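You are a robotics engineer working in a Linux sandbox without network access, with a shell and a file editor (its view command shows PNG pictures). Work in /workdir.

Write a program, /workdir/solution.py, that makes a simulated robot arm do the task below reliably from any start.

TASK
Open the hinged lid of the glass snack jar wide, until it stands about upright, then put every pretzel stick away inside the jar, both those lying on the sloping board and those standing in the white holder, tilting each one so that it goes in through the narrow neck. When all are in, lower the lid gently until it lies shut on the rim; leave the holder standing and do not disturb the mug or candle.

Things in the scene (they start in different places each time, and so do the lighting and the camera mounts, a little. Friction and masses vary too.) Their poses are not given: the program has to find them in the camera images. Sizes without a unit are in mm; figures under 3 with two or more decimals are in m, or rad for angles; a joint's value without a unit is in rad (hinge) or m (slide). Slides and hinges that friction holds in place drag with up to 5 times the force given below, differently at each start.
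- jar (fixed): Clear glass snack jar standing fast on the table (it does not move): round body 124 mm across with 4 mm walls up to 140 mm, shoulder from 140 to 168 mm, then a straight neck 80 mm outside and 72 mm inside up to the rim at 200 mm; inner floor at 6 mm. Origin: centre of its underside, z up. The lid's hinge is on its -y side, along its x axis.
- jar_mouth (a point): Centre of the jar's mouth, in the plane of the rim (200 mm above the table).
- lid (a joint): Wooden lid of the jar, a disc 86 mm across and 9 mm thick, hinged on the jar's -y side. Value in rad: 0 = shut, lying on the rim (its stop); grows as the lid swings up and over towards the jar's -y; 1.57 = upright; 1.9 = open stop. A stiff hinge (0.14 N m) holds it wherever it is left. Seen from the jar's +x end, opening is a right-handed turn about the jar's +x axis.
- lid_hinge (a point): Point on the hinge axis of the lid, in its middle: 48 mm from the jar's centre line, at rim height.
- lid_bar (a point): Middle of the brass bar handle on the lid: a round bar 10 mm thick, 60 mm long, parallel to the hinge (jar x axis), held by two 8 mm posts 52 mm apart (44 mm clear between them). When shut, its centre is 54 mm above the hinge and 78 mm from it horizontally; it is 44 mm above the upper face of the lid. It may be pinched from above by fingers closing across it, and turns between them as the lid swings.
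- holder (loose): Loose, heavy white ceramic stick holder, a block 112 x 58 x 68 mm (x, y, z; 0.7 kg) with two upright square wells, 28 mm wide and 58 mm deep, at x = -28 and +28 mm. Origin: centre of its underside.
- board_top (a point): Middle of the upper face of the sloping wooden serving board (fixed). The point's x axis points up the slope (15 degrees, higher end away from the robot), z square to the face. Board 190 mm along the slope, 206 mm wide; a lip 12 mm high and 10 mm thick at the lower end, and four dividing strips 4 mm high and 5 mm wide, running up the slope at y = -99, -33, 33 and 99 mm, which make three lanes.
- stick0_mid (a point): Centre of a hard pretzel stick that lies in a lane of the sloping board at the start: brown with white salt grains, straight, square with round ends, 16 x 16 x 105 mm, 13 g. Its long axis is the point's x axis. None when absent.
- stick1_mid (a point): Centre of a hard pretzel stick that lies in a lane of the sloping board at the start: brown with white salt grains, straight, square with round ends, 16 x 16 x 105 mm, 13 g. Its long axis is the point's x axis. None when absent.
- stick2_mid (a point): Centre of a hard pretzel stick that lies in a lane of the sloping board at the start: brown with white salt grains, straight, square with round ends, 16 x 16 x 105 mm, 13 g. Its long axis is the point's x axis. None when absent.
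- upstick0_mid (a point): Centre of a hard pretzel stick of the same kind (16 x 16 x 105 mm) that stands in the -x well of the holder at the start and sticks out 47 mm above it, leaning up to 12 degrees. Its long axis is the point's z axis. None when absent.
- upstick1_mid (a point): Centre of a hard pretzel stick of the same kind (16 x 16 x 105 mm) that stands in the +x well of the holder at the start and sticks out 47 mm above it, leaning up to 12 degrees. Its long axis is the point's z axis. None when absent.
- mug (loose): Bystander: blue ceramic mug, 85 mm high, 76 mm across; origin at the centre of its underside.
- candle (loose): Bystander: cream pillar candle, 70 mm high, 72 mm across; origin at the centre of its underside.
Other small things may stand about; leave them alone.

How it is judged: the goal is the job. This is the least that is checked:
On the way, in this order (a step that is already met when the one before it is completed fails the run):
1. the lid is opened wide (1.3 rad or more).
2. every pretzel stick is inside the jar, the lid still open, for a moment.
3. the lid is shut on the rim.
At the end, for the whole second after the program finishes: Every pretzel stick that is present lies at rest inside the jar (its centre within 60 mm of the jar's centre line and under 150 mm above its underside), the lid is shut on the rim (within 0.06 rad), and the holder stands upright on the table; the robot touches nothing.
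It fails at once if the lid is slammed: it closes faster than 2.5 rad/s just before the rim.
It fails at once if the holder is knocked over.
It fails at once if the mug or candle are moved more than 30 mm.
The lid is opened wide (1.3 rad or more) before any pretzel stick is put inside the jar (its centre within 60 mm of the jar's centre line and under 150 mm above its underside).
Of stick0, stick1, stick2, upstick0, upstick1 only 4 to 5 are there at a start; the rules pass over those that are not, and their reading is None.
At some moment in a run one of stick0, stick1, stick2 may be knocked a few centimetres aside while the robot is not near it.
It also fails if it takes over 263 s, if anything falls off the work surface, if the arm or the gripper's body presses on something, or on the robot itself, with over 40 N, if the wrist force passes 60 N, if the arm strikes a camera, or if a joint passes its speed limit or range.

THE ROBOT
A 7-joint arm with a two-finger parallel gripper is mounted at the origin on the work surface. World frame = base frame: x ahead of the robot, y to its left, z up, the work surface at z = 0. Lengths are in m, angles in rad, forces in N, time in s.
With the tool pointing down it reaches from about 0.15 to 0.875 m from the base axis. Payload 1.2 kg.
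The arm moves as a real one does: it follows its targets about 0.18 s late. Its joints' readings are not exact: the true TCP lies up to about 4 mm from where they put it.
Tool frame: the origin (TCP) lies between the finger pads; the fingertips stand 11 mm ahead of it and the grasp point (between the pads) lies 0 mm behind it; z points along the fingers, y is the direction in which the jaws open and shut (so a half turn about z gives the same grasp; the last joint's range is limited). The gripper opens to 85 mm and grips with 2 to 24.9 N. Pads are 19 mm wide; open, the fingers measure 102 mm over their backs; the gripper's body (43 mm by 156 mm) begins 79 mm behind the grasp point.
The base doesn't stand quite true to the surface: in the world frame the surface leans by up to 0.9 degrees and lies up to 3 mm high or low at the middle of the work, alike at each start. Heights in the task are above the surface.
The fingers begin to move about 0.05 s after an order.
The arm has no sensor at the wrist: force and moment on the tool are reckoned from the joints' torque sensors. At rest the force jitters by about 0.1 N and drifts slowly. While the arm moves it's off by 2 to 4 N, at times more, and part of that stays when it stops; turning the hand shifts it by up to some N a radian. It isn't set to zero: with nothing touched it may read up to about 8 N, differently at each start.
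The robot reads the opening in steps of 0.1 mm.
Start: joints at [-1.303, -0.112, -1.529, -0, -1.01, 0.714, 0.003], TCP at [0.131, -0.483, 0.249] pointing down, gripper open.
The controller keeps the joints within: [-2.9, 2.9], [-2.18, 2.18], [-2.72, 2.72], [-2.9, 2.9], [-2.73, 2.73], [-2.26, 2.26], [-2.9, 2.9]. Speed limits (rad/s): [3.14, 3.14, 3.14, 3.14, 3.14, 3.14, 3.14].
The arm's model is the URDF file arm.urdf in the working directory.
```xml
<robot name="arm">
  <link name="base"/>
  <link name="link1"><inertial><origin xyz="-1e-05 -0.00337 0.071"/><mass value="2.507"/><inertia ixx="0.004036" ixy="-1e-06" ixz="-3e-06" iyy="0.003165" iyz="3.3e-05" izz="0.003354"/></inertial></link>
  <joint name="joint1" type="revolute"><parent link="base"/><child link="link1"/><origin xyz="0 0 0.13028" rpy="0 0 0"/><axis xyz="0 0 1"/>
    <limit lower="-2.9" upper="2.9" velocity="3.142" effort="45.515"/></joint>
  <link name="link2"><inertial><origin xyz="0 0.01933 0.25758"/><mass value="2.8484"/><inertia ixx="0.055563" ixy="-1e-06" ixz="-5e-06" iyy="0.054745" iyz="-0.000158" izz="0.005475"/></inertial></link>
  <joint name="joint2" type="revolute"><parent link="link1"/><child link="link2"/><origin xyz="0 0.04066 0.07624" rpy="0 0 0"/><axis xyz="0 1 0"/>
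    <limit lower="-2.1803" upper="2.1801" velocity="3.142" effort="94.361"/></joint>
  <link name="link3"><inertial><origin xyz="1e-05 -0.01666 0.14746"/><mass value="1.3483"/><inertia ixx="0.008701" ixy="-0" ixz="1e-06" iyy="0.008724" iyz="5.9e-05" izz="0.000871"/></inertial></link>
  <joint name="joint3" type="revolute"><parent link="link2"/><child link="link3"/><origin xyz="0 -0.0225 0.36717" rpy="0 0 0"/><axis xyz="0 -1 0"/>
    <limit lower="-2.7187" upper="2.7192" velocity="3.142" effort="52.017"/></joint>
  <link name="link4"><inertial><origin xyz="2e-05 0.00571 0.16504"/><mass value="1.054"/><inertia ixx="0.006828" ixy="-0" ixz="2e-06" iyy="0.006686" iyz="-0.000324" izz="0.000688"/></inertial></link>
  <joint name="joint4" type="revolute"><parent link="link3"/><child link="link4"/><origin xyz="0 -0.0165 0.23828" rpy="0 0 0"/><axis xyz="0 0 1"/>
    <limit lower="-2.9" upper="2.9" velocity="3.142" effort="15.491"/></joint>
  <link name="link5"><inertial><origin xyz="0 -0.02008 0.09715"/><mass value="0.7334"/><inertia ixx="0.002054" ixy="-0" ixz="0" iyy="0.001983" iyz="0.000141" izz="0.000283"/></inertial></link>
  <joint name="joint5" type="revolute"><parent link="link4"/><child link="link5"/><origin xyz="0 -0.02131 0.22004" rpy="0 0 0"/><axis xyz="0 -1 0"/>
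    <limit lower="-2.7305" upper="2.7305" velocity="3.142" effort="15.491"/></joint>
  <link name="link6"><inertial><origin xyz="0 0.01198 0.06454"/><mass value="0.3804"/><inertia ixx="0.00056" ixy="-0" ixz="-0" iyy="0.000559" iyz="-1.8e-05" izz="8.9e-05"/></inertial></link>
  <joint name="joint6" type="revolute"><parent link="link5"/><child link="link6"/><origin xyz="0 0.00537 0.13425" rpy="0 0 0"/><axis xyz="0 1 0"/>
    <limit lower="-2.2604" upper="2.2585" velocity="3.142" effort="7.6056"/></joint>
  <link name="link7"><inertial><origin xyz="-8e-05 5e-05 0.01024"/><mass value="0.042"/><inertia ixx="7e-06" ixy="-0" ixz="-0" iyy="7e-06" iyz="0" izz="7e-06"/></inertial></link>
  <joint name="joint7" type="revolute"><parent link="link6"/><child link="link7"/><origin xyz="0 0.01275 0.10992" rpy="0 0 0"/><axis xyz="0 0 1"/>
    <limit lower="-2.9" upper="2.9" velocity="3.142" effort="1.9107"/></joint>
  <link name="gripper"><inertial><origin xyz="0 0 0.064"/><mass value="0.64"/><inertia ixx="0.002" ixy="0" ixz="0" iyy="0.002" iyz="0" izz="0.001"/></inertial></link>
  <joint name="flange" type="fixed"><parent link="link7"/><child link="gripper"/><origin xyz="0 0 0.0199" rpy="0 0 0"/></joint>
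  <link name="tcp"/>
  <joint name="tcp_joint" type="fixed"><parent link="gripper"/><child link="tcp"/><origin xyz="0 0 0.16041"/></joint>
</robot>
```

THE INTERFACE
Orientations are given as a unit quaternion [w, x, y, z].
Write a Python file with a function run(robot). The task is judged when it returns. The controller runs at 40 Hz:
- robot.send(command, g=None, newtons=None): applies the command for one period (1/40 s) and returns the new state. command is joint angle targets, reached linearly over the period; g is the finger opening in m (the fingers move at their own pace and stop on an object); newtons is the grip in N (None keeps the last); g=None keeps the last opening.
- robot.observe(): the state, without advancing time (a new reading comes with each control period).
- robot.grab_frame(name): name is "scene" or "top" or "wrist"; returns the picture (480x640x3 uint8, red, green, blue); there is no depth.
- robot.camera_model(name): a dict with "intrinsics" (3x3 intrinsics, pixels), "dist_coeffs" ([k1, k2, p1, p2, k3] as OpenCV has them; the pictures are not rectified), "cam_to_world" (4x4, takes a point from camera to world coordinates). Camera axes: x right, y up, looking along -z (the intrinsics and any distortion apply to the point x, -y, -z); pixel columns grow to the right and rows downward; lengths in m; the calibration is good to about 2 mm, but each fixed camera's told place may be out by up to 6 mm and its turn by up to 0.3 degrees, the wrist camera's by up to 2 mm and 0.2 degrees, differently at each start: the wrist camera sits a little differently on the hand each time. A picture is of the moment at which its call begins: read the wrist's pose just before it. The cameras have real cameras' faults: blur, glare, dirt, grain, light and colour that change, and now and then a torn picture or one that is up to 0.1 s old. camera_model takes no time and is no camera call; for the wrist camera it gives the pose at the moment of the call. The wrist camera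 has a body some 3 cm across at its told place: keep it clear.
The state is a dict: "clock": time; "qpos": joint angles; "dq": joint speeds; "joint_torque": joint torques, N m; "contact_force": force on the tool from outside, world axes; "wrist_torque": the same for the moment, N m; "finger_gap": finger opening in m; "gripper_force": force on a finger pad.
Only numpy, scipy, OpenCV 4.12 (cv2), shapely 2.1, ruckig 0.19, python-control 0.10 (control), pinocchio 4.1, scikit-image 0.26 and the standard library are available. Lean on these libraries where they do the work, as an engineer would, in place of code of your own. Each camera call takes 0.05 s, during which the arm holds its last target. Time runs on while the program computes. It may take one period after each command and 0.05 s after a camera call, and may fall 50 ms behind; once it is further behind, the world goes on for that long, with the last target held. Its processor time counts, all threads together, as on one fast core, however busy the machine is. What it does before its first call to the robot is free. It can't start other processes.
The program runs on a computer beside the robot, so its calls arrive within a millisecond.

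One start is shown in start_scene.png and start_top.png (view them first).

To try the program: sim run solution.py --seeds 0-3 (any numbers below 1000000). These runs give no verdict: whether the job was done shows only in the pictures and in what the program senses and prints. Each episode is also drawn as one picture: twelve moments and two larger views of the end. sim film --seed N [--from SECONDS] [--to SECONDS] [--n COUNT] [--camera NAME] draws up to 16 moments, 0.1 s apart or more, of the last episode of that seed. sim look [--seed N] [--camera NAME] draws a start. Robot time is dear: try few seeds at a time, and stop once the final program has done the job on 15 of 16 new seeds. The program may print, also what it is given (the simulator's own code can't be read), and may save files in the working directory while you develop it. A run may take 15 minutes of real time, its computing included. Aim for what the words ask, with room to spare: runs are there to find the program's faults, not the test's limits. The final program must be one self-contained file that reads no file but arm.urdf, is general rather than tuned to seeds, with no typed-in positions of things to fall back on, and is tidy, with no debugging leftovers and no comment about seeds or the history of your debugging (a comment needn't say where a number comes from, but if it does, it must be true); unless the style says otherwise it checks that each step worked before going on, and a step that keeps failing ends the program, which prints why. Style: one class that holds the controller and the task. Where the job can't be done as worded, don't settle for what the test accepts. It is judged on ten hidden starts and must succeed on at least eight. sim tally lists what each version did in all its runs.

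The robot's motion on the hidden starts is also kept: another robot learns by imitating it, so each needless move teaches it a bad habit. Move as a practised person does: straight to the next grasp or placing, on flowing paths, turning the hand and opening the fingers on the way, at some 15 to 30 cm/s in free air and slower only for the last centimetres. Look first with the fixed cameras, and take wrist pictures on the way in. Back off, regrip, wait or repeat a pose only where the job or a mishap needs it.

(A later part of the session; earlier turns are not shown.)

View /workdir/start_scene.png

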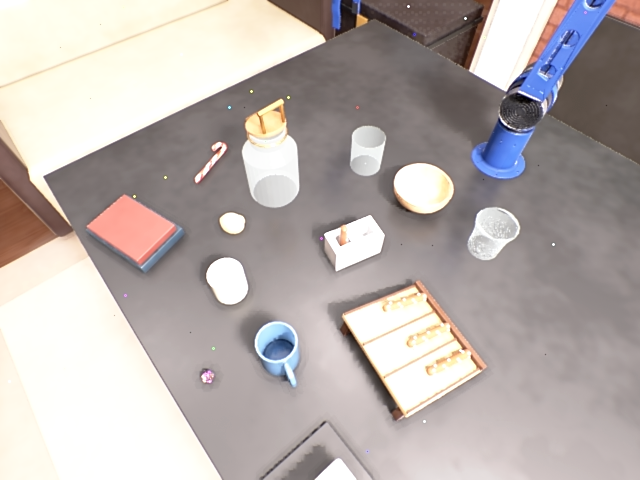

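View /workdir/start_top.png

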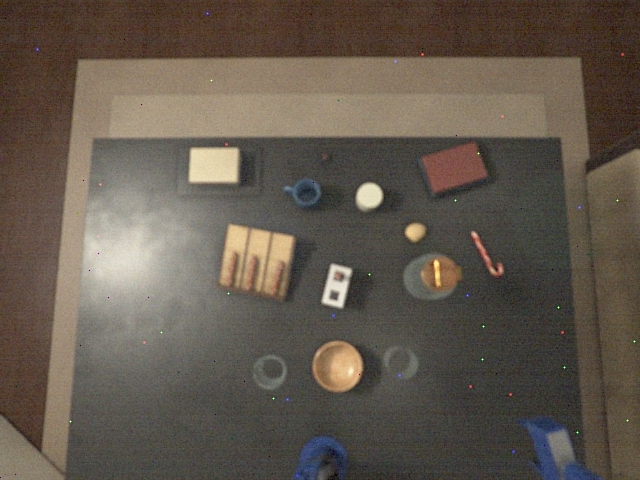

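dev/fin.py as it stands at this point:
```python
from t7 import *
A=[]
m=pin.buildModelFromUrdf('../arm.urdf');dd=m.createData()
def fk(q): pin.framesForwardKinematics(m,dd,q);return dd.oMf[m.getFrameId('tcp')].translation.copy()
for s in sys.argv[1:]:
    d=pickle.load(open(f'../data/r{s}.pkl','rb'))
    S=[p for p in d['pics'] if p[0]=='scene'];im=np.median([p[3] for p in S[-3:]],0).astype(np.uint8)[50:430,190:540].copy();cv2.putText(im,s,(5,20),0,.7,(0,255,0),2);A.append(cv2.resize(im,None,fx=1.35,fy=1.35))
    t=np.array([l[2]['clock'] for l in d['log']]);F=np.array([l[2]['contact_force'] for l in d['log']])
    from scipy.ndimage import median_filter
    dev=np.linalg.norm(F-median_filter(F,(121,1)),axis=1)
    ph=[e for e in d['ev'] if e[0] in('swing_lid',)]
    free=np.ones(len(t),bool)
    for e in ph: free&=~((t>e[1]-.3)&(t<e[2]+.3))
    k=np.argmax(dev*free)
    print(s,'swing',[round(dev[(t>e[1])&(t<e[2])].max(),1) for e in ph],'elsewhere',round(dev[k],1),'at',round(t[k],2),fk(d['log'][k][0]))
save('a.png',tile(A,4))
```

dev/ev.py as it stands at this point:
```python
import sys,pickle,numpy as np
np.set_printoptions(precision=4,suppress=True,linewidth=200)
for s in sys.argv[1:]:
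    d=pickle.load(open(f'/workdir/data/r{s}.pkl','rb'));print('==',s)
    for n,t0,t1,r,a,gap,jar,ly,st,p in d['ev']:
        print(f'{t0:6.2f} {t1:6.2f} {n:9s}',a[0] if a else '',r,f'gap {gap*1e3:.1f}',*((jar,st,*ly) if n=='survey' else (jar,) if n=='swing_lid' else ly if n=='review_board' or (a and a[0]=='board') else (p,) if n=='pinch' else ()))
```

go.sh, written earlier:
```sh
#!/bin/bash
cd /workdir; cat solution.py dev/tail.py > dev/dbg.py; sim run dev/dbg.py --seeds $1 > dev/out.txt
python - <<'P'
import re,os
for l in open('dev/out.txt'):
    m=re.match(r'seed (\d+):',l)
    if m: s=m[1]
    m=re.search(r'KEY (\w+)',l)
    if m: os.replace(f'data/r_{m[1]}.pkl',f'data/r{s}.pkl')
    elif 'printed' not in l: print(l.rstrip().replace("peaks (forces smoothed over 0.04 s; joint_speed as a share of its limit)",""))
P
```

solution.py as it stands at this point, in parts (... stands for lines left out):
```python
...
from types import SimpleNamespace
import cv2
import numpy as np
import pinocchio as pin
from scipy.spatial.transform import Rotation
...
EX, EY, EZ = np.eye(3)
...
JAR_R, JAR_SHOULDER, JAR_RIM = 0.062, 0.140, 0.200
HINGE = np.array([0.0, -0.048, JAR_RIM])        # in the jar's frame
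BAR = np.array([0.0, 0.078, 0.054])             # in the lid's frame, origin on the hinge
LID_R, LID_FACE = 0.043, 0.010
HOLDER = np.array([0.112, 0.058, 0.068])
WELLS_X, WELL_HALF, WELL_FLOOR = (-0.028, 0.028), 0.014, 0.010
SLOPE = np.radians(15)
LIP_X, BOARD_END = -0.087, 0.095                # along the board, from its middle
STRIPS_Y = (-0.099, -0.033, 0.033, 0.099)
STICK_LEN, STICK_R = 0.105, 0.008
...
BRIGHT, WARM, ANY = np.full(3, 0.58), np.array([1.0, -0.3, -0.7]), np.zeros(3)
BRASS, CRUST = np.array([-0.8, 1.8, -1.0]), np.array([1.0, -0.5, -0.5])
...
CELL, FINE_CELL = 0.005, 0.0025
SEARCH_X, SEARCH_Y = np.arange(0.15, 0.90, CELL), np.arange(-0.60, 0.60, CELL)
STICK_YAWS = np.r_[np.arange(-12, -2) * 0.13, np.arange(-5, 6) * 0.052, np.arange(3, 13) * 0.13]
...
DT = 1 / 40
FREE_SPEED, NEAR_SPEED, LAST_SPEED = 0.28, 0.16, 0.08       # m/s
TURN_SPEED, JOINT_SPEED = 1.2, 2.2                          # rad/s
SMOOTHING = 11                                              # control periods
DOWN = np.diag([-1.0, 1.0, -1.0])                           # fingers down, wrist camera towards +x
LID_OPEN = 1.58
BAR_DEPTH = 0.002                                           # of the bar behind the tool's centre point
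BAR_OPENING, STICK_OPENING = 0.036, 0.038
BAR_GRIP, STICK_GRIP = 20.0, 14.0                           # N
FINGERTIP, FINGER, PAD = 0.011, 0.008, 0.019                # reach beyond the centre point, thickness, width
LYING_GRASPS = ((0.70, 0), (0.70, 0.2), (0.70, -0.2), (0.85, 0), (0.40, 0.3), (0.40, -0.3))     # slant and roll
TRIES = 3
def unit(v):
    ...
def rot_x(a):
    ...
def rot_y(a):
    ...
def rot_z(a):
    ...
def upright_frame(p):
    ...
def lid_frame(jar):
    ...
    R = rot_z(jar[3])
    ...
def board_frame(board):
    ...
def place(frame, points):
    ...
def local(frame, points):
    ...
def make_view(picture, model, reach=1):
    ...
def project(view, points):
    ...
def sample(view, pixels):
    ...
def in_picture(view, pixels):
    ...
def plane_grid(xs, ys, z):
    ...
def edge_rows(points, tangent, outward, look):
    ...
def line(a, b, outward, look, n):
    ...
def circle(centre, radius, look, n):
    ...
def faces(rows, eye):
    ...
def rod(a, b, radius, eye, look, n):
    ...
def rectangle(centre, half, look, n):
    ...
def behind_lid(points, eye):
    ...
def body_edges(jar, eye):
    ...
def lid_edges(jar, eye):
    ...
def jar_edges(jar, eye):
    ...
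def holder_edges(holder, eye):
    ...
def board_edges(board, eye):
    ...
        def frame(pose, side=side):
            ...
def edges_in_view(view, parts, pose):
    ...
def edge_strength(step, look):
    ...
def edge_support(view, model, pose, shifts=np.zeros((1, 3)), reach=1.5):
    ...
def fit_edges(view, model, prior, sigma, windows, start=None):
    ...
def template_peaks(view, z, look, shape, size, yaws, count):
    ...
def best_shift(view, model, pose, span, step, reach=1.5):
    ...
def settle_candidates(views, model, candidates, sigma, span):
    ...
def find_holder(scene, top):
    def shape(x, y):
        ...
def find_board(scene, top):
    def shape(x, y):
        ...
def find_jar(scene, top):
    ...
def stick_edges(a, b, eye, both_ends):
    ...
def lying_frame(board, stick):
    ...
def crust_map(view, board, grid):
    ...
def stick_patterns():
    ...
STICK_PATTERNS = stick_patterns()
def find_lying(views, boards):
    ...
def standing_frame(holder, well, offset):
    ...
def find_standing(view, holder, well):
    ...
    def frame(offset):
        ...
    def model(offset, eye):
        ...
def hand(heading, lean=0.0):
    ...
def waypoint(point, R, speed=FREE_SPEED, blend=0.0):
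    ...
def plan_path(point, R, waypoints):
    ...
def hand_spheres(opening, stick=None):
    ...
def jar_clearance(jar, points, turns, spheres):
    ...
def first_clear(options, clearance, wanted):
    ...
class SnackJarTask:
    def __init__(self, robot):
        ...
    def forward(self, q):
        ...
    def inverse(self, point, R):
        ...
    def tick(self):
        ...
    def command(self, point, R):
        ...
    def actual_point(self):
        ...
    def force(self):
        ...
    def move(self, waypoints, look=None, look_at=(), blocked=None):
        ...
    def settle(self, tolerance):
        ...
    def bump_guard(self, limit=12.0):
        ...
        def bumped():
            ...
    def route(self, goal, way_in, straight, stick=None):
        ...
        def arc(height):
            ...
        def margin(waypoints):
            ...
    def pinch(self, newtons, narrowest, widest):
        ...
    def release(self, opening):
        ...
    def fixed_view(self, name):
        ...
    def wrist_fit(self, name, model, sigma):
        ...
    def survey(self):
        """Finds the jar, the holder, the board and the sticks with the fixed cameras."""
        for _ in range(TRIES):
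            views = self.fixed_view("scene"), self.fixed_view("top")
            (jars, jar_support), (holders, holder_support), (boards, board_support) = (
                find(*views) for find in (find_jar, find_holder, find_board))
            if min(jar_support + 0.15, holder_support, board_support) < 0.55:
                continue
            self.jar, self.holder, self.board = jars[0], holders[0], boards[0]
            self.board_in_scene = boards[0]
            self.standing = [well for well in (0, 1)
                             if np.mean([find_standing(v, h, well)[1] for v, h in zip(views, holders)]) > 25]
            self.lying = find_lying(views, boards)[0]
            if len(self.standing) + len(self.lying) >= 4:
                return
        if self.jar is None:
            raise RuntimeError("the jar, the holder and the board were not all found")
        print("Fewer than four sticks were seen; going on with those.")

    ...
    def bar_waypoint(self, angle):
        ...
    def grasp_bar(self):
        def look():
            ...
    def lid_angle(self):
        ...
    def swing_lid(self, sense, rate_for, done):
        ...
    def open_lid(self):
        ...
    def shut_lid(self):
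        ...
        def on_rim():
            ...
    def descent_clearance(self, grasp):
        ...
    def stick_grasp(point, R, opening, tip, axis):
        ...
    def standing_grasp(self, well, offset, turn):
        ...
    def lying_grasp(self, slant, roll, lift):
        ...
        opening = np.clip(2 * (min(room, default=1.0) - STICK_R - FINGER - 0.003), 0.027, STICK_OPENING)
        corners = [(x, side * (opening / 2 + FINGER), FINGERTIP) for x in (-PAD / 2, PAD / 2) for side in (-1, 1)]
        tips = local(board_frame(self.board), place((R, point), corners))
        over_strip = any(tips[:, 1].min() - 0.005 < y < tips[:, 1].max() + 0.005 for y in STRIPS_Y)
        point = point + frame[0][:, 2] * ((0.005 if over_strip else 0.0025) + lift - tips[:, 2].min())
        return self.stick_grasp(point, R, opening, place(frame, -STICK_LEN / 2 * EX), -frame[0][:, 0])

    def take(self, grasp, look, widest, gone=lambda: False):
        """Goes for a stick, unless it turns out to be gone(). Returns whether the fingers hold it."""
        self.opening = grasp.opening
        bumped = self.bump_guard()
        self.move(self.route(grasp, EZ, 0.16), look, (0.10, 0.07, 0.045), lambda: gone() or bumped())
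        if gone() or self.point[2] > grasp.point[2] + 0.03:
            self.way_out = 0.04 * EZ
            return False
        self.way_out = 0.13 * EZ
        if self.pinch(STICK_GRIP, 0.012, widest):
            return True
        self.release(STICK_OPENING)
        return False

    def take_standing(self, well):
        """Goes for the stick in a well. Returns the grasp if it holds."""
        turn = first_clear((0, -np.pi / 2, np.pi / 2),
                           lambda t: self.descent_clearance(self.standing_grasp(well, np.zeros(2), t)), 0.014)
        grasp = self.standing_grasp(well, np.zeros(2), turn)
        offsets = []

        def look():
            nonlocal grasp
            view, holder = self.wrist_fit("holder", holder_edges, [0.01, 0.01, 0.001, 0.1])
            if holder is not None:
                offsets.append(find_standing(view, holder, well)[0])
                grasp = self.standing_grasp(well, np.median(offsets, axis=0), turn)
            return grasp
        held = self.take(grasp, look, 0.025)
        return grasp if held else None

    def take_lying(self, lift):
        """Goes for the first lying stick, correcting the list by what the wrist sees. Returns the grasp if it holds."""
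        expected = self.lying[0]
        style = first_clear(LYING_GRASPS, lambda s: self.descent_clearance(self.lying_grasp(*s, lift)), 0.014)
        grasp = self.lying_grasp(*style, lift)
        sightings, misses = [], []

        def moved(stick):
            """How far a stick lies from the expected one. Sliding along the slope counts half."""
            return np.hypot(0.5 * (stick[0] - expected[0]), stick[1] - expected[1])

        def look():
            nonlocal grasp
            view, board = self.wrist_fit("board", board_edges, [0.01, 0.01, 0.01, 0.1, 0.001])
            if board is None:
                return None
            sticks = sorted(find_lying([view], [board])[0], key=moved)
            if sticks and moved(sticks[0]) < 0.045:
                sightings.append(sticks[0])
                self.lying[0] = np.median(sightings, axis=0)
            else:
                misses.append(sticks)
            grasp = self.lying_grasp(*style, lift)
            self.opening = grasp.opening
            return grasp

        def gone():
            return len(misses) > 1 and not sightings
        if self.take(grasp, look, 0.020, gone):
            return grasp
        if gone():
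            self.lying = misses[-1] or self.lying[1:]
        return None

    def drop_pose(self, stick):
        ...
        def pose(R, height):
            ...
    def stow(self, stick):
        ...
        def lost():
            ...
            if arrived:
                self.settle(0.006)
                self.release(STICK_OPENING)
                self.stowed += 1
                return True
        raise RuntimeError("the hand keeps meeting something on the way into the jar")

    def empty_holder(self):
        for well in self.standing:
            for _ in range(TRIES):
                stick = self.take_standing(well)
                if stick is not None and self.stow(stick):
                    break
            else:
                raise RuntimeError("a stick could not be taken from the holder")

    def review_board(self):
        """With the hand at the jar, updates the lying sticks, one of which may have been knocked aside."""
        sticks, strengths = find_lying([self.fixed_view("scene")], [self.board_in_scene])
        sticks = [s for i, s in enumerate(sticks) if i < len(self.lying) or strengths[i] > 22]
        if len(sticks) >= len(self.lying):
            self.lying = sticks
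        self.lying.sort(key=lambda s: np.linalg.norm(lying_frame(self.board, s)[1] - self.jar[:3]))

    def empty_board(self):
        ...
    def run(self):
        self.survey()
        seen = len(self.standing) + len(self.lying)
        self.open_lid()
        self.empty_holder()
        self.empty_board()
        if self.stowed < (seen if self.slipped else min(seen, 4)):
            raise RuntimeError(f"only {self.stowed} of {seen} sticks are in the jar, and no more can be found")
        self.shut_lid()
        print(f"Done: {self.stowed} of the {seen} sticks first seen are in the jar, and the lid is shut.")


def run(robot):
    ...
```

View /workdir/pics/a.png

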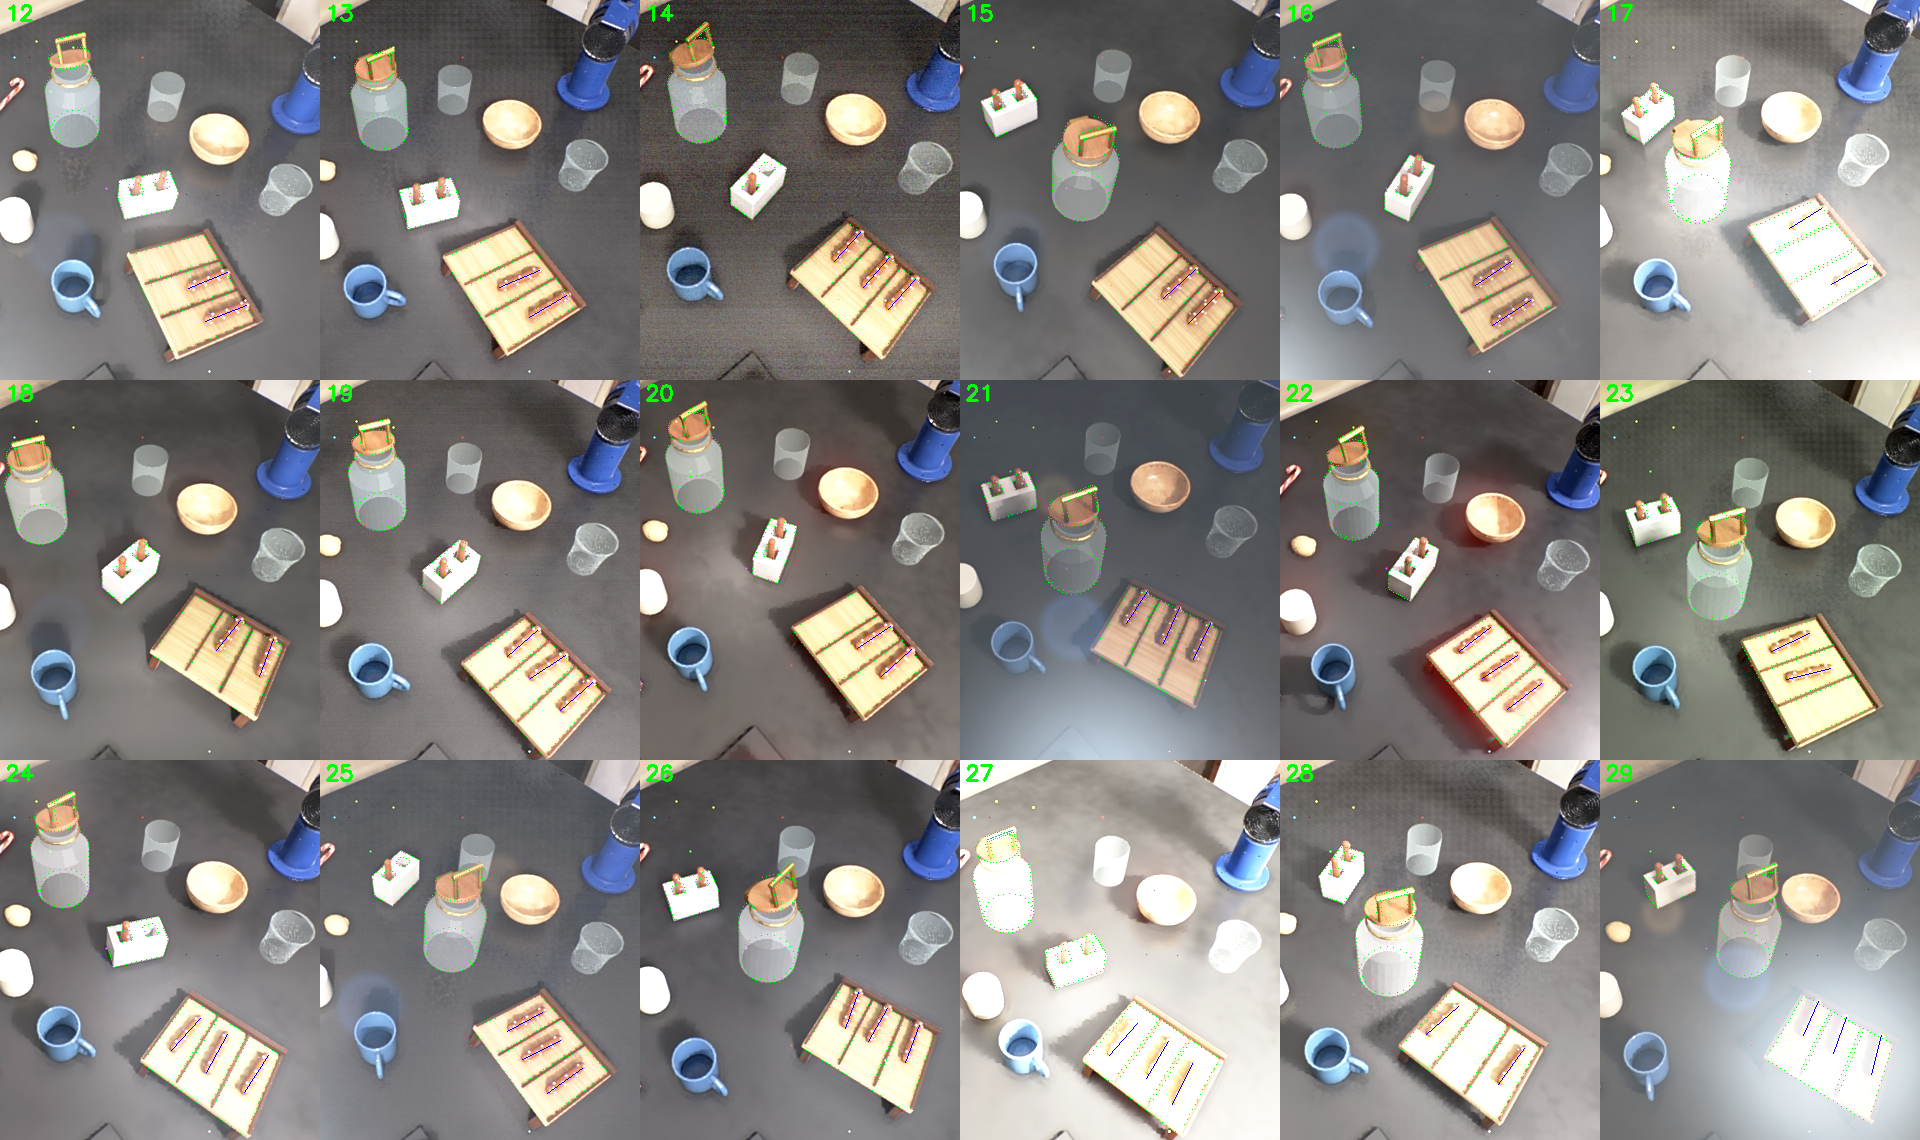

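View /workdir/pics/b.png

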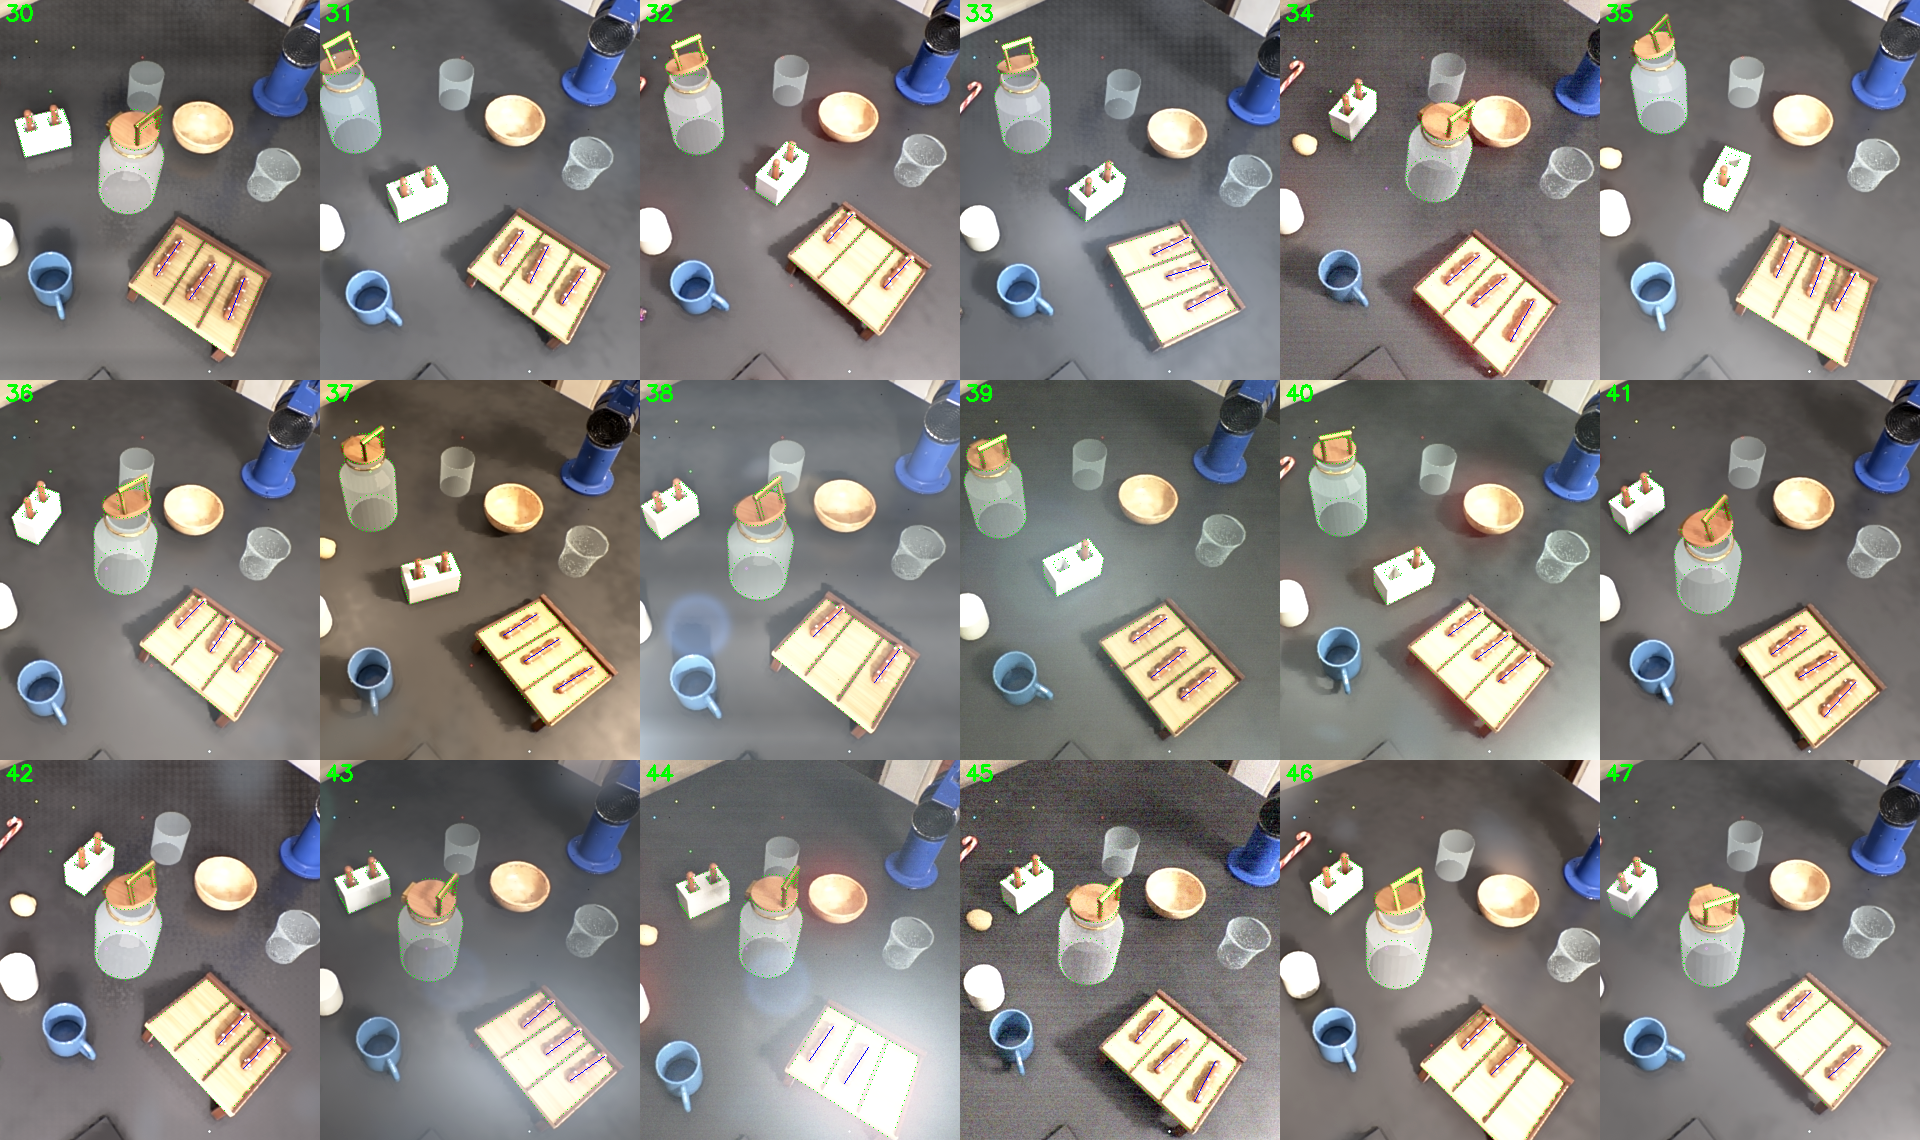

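```bash
cd /workdir; python - <<'E'
s=open('solution.py').read()
def rep(a,b,new):
    global s
    i=s.index(a);j=s.index(b,i);s=s[:i]+new+s[j:]
def sub(a,b):
    global s
    assert a in s,a
    s=s.replace(a,b)
sub("zip(views, holders)]) > 25]","zip(views, holders)]) > 28]")
sub("def take(self, grasp, look, widest, gone=lambda: False):","def take(self, grasp, look, widest, gone):")
rep("    def take_standing","    def take_lying",'''    def take_standing(self):
        """Goes for the first standing stick, correcting the list by what the wrist sees. Returns the grasp if it holds."""
        well = self.standing[0]
        turn = first_clear((0, -np.pi / 2, np.pi / 2),
                           lambda t: self.descent_clearance(self.standing_grasp(well, np.zeros(2), t)), 0.014)
        grasp = self.standing_grasp(well, np.zeros(2), turn)
        offsets, crust, other_crust = [], [], []

        def look():
            nonlocal grasp
            view, holder = self.wrist_fit("holder", holder_edges, [0.01, 0.01, 0.001, 0.1])
            if holder is None:
                return None
            offset, clear = find_standing(view, holder, well)
            offsets.append(offset)
            crust.append(clear)
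            other_crust.append(find_standing(view, holder, 1 - well)[1])
            grasp = self.standing_grasp(well, np.median(offsets, axis=0), turn)
            return grasp

        def gone():
            return len(crust) > 1 and max(crust) < 10
        held = self.take(grasp, look, 0.025, gone)
        if gone():
            self.standing.remove(well)
        if len(other_crust) > 1 and min(other_crust) > 30 and 1 - well not in self.standing:
            self.standing.append(1 - well)
        return grasp if held else None

''')
sub("sightings, misses = [], []","sightings, misses, overlooked = [], [], []")
sub("""            sticks = sorted(find_lying([view], [board])[0], key=moved)
""","""            sticks, strengths = find_lying([view], [board])
            if len(sticks) > len(self.lying) and min(strengths) > 20:
                overlooked.append(sorted(sticks, key=moved)[1:])
            sticks.sort(key=moved)
""")
sub("""        if self.take(grasp, look, 0.020, gone):
            return grasp
        if gone():
            self.lying = misses[-1] or self.lying[1:]
        return None
""","""        held = self.take(grasp, look, 0.020, gone)
        if gone():
            self.lying = misses[-1] or self.lying[1:]
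        elif len(overlooked) > 1:
            self.lying[1:] = overlooked[0]
        return grasp if held else None
""")
rep("    def empty_holder","    def review_board",'''    def empty_holder(self):
        failures = 0
        while self.standing:
            stick = self.take_standing()
            if stick is not None and self.stow(stick):
                failures = 0
                self.standing.pop(0)
            else:
                failures += 1
                if failures > TRIES:
                    raise RuntimeError("a stick could not be taken from the holder")

''')
sub('''print(f"Done: {self.stowed} of the {seen} sticks first seen are in the jar, and the lid is shut.")''','''print(f"Done: {seen} sticks seen at the start, {self.stowed} put into the jar, lid shut.")''')
open('solution.py','w').write(s)
E
cd dev; ./go.sh 0,8,17,21,27,29,31,44 | grep -v drawn;  python fin.py 0 8 17 21 27 29 31 44; python ev.py 0 8 17 21 27 29 31 44 | grep -E "==|pinch|swing|None gap 3[68]|False" | cut -c1-110
```

View /workdir/pics/a.png

```text
seed 0: ran (37.46 s, 0.68 s of it while the program computed)
  : {'wrist_N': 16.89, 'joint_speed': 0.46}
    Done: 4 sticks seen at the start, 4 put into the jar, lid shut.
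seed 8: ran (38.0 s, 0.62 s of it while the program computed)
  : {'wrist_N': 15.93, 'joint_speed': 0.39}
    Done: 4 sticks seen at the start, 4 put into the jar, lid shut.
seed 17: ran (38.01 s, 0.28 s of it while the program computed)
  : {'wrist_N': 15.99, 'joint_speed': 0.38}
    Done: 4 sticks seen at the start, 4 put into the jar, lid shut.
seed 21: ran (42.74 s, 0.34 s of it while the program computed)
  : {'wrist_N': 16.04, 'joint_speed': 0.4}
    Done: 5 sticks seen at the start, 5 put into the jar, lid shut.
seed 27: ran (45.17 s, 0.44 s of it while the program computed)
  : {'wrist_N': 16.68, 'joint_speed': 0.43}
    Done: 5 sticks seen at the start, 5 put into the jar, lid shut.
seed 29: ran (43.15 s, 0.45 s of it while the program computed)
  : {'wrist_N': 18.85, 'joint_speed': 0.38}
    Done: 5 sticks seen at the start, 5 put into the jar, lid shut.
seed 31: ran (45.74 s, 0.64 s of it while the program computed)
  : {'wrist_N': 12.79, 'joint_speed': 0.41}
    Done: 5 sticks seen at the start, 5 put into the jar, lid shut.
seed 44: ran (37.22 s, 0.47 s of it while the program computed)
  : {'wrist_N': 17.11, 'joint_speed': 0.42}
    Done: 4 sticks seen at the start, 4 put into the jar, lid shut.
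8 run
0 swing [np.float64(10.7), np.float64(12.7)] elsewhere 4.9 at 31.11 [ 0.545  -0.0495  0.2755]
8 swing [np.float64(16.0), np.float64(14.7)] elsewhere 5.7 at 22.92 [0.5041 0.1696 0.0902]
17 swing [np.float64(16.0), np.float64(11.6)] elsewhere 5.8 at 19.81 [ 0.5665 -0.0296  0.2688]
21 swing [np.float64(13.2), np.float64(13.0)] elsewhere 4.7 at 12.37 [ 0.5632 -0.0209  0.2986]
27 swing [np.float64(12.8), np.float64(14.5)] elsewhere 5.6 at 14.93 [ 0.5743 -0.0547  0.1867]
29 swing [np.float64(8.6), np.float64(14.4)] elsewhere 4.9 at 19.23 [ 0.4867 -0.0108  0.2683]
31 swing [np.float64(10.5), np.float64(11.7)] elsewhere 4.9 at 23.9 [ 0.5503 -0.29    0.2669]
44 swing [np.float64(16.9), np.float64(17.3)] elsewhere 4.8 at 12.46 [ 0.4857 -0.05    0.3382]
== 0
  4.09   4.49 pinch      True gap 9.6 [ 0.5492 -0.0261  0.2655]
  4.49   6.34 swing_lid  True gap 30.0 [ 0.5407 -0.0465  0.0037 -0.395   1.561 ]
  8.52   8.87 pinch      True gap 15.9 [ 0.5335 -0.2698  0.1012]
 14.99  15.34 pinch      True gap 15.9 [ 0.5884 -0.2573  0.1014]
 21.09  21.44 pinch      True gap 15.8 [0.5823 0.1734 0.0624]
 27.31  27.66 pinch      True gap 15.9 [0.5515 0.3044 0.0617]
 32.71  33.08 pinch      True gap 9.6 [ 0.5016 -0.1411  0.2788]
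 33.08  35.26 swing_lid  True gap 30.0 [ 0.5411 -0.0468  0.003  -0.3969 -0.0297]
 30.63  35.96 shut_lid   None gap 36.0
== 8
  4.12   4.52 pinch      True gap 9.6 [0.5031 0.0052 0.2649]
  4.52   6.42 swing_lid  True gap 30.1 [ 0.5093 -0.0169  0.0039  0.2721  1.5612]
  8.64   8.99 pinch      True gap 16.0 [ 0.5372 -0.2801  0.0973]
 15.82  16.17 pinch      True gap 15.9 [ 0.5935 -0.2862  0.0977]
 22.24  22.59 pinch      True gap 15.8 [0.5041 0.1696 0.0574]
 28.05  28.40 pinch      True gap 15.8 [0.5301 0.2776 0.057 ]
 33.27  33.65 pinch      True gap 9.5 [ 0.5349 -0.1155  0.2796]
 33.65  35.80 swing_lid  True gap 30.0 [ 0.5095 -0.0175  0.0031  0.2539 -0.0032]
 31.18  36.50 shut_lid   None gap 36.0
== 17
  3.91   4.31 pinch      True gap 9.5 [ 0.5659 -0.0247  0.2598]
  4.31   6.31 swing_lid  True gap 30.0 [ 0.5632 -0.0512  0.0033 -0.1006  1.5594]
  8.48   8.83 pinch      True gap 15.9 [ 0.475  -0.2865  0.0981]
 15.43  15.78 pinch      True gap 16.0 [ 0.5309 -0.2803  0.0985]
 22.01  22.38 pinch      True gap 15.8 [0.4636 0.153  0.0578]
 27.88  28.23 pinch      True gap 15.8 [0.4999 0.2794 0.0578]
 33.21  33.58 pinch      True gap 9.5 [ 0.553  -0.153   0.2766]
 33.58  35.78 swing_lid  True gap 30.0 [ 0.5632 -0.0511  0.0008 -0.1002 -0.0286]
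 31.13  36.51 shut_lid   None gap 36.0
== 21
  3.94   4.34 pinch      True gap 9.8 [ 0.5597 -0.0201  0.27  ]
  4.34   6.12 swing_lid  True gap 30.2 [ 0.5558 -0.0339  0.0005 -0.2717  1.5599]
  8.27   8.62 pinch      True gap 15.9 [ 0.5173 -0.2524  0.0979]
 14.79  15.14 pinch      True gap 15.9 [ 0.5684 -0.2727  0.0979]
 20.87  21.22 pinch      True gap 15.9 [0.5565 0.1338 0.0563]
 26.77  27.12 pinch      True gap 15.8 [0.5359 0.2069 0.0594]
 32.69  33.04 pinch      True gap 15.8 [0.5173 0.2656 0.0591]
 37.92  38.29 pinch      True gap 9.5 [ 0.5241 -0.1314  0.2759]
 38.29  40.54 swing_lid  True gap 30.0 [ 0.5559 -0.0342  0.0001 -0.316  -0.0222]
 35.84  41.24 shut_lid   None gap 36.0
== 27
  3.56   3.98 pinch      True gap 9.5 [ 0.5748 -0.2459  0.2624]
  3.98   5.88 swing_lid  True gap 30.0 [ 0.5715 -0.2708  0.0039 -0.1349  1.5595]
  8.91   9.26 pinch      True gap 16.0 [ 0.5224 -0.0401  0.0969]
 14.03  14.38 pinch      True gap 15.9 [ 0.5743 -0.0547  0.0969]
 19.98  20.33 pinch      True gap 15.8 [0.6104 0.1516 0.0689]
 26.99  27.34 pinch      True gap 15.8 [0.5728 0.2202 0.0629]
 34.42  34.77 pinch      True gap 15.8 [0.5769 0.2827 0.0678]
 40.47  40.87 pinch      True gap 9.5 [ 0.5575 -0.3724  0.2782]
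 40.87  42.97 swing_lid  True gap 30.0 [ 0.5714 -0.2709  0.0025 -0.1361 -0.0002]
 38.37  43.67 shut_lid   None gap 36.0
== 29
  3.77   4.15 pinch      True gap 9.5 [ 0.4827 -0.0303  0.2766]
  4.15   5.78 swing_lid  True gap 30.0 [ 0.4816 -0.0371  0.0012 -0.1614  1.5512]
  7.97   8.32 pinch      True gap 16.0 [ 0.4654 -0.293   0.0986]
 14.88  15.22 pinch      True gap 16.0 [ 0.5185 -0.2996  0.0983]
 21.18  21.52 pinch      True gap 15.6 [0.5186 0.1728 0.0601]
 27.07  27.43 pinch      True gap 15.6 [0.5059 0.2138 0.0597]
 33.10  33.45 pinch      True gap 15.6 [0.481  0.3025 0.0602]
 38.45  38.83 pinch      True gap 9.5 [ 0.4652 -0.1363  0.2794]
 38.83  40.95 swing_lid  True gap 30.0 [ 0.4813 -0.0372  0.0024 -0.1613 -0.0087]
 36.38  41.65 shut_lid   None gap 36.0
== 31
  3.34   3.72 pinch      True gap 9.5 [ 0.5469 -0.29    0.2757]
  3.72   5.37 swing_lid  True gap 30.0 [ 0.5469 -0.2969  0.0003 -0.0139  1.5536]
  8.42   8.77 pinch      True gap 15.9 [ 0.5447 -0.0487  0.0969]
 13.59  13.92 pinch      True gap 15.9 [ 0.5971 -0.0651  0.097 ]
 19.70  20.05 pinch      True gap 15.8 [0.5451 0.1662 0.067 ]
 26.98  27.32 pinch      True gap 15.8 [0.5324 0.2236 0.0652]
 34.62  34.98 pinch      True gap 15.8 [0.5216 0.2896 0.0643]
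 39.96  39.96 wrist_fit jar None gap 36.0
 40.93  41.31 pinch      True gap 9.5 [ 0.5462 -0.3976  0.2772]
 41.31  43.46 swing_lid  True gap 30.0 [ 0.5469 -0.2969  0.0003 -0.0065 -0.0061]
 38.70  44.16 shut_lid   None gap 36.0
== 44
  3.76   4.13 pinch      True gap 9.5 [ 0.4781 -0.0218  0.2588]
  4.13   6.03 swing_lid  True gap 30.0 [ 0.4883 -0.0461  0.0018  0.3952  1.5538]
  8.21   8.56 pinch      True gap 16.0 [ 0.4665 -0.2597  0.0963]
 14.86  15.21 pinch      True gap 16.0 [ 0.5231 -0.2711  0.0975]
 21.28  21.63 pinch      True gap 15.6 [0.5866 0.1869 0.0716]
 27.06  27.41 pinch      True gap 15.6 [0.5727 0.2559 0.0722]
 32.43  32.81 pinch      True gap 9.5 [ 0.5266 -0.1397  0.2792]
 32.81  34.93 swing_lid  True gap 30.0 [ 0.4885 -0.046   0.0026  0.3872  0.0101]
 30.21  35.63 shut_lid   None gap 36.0
```

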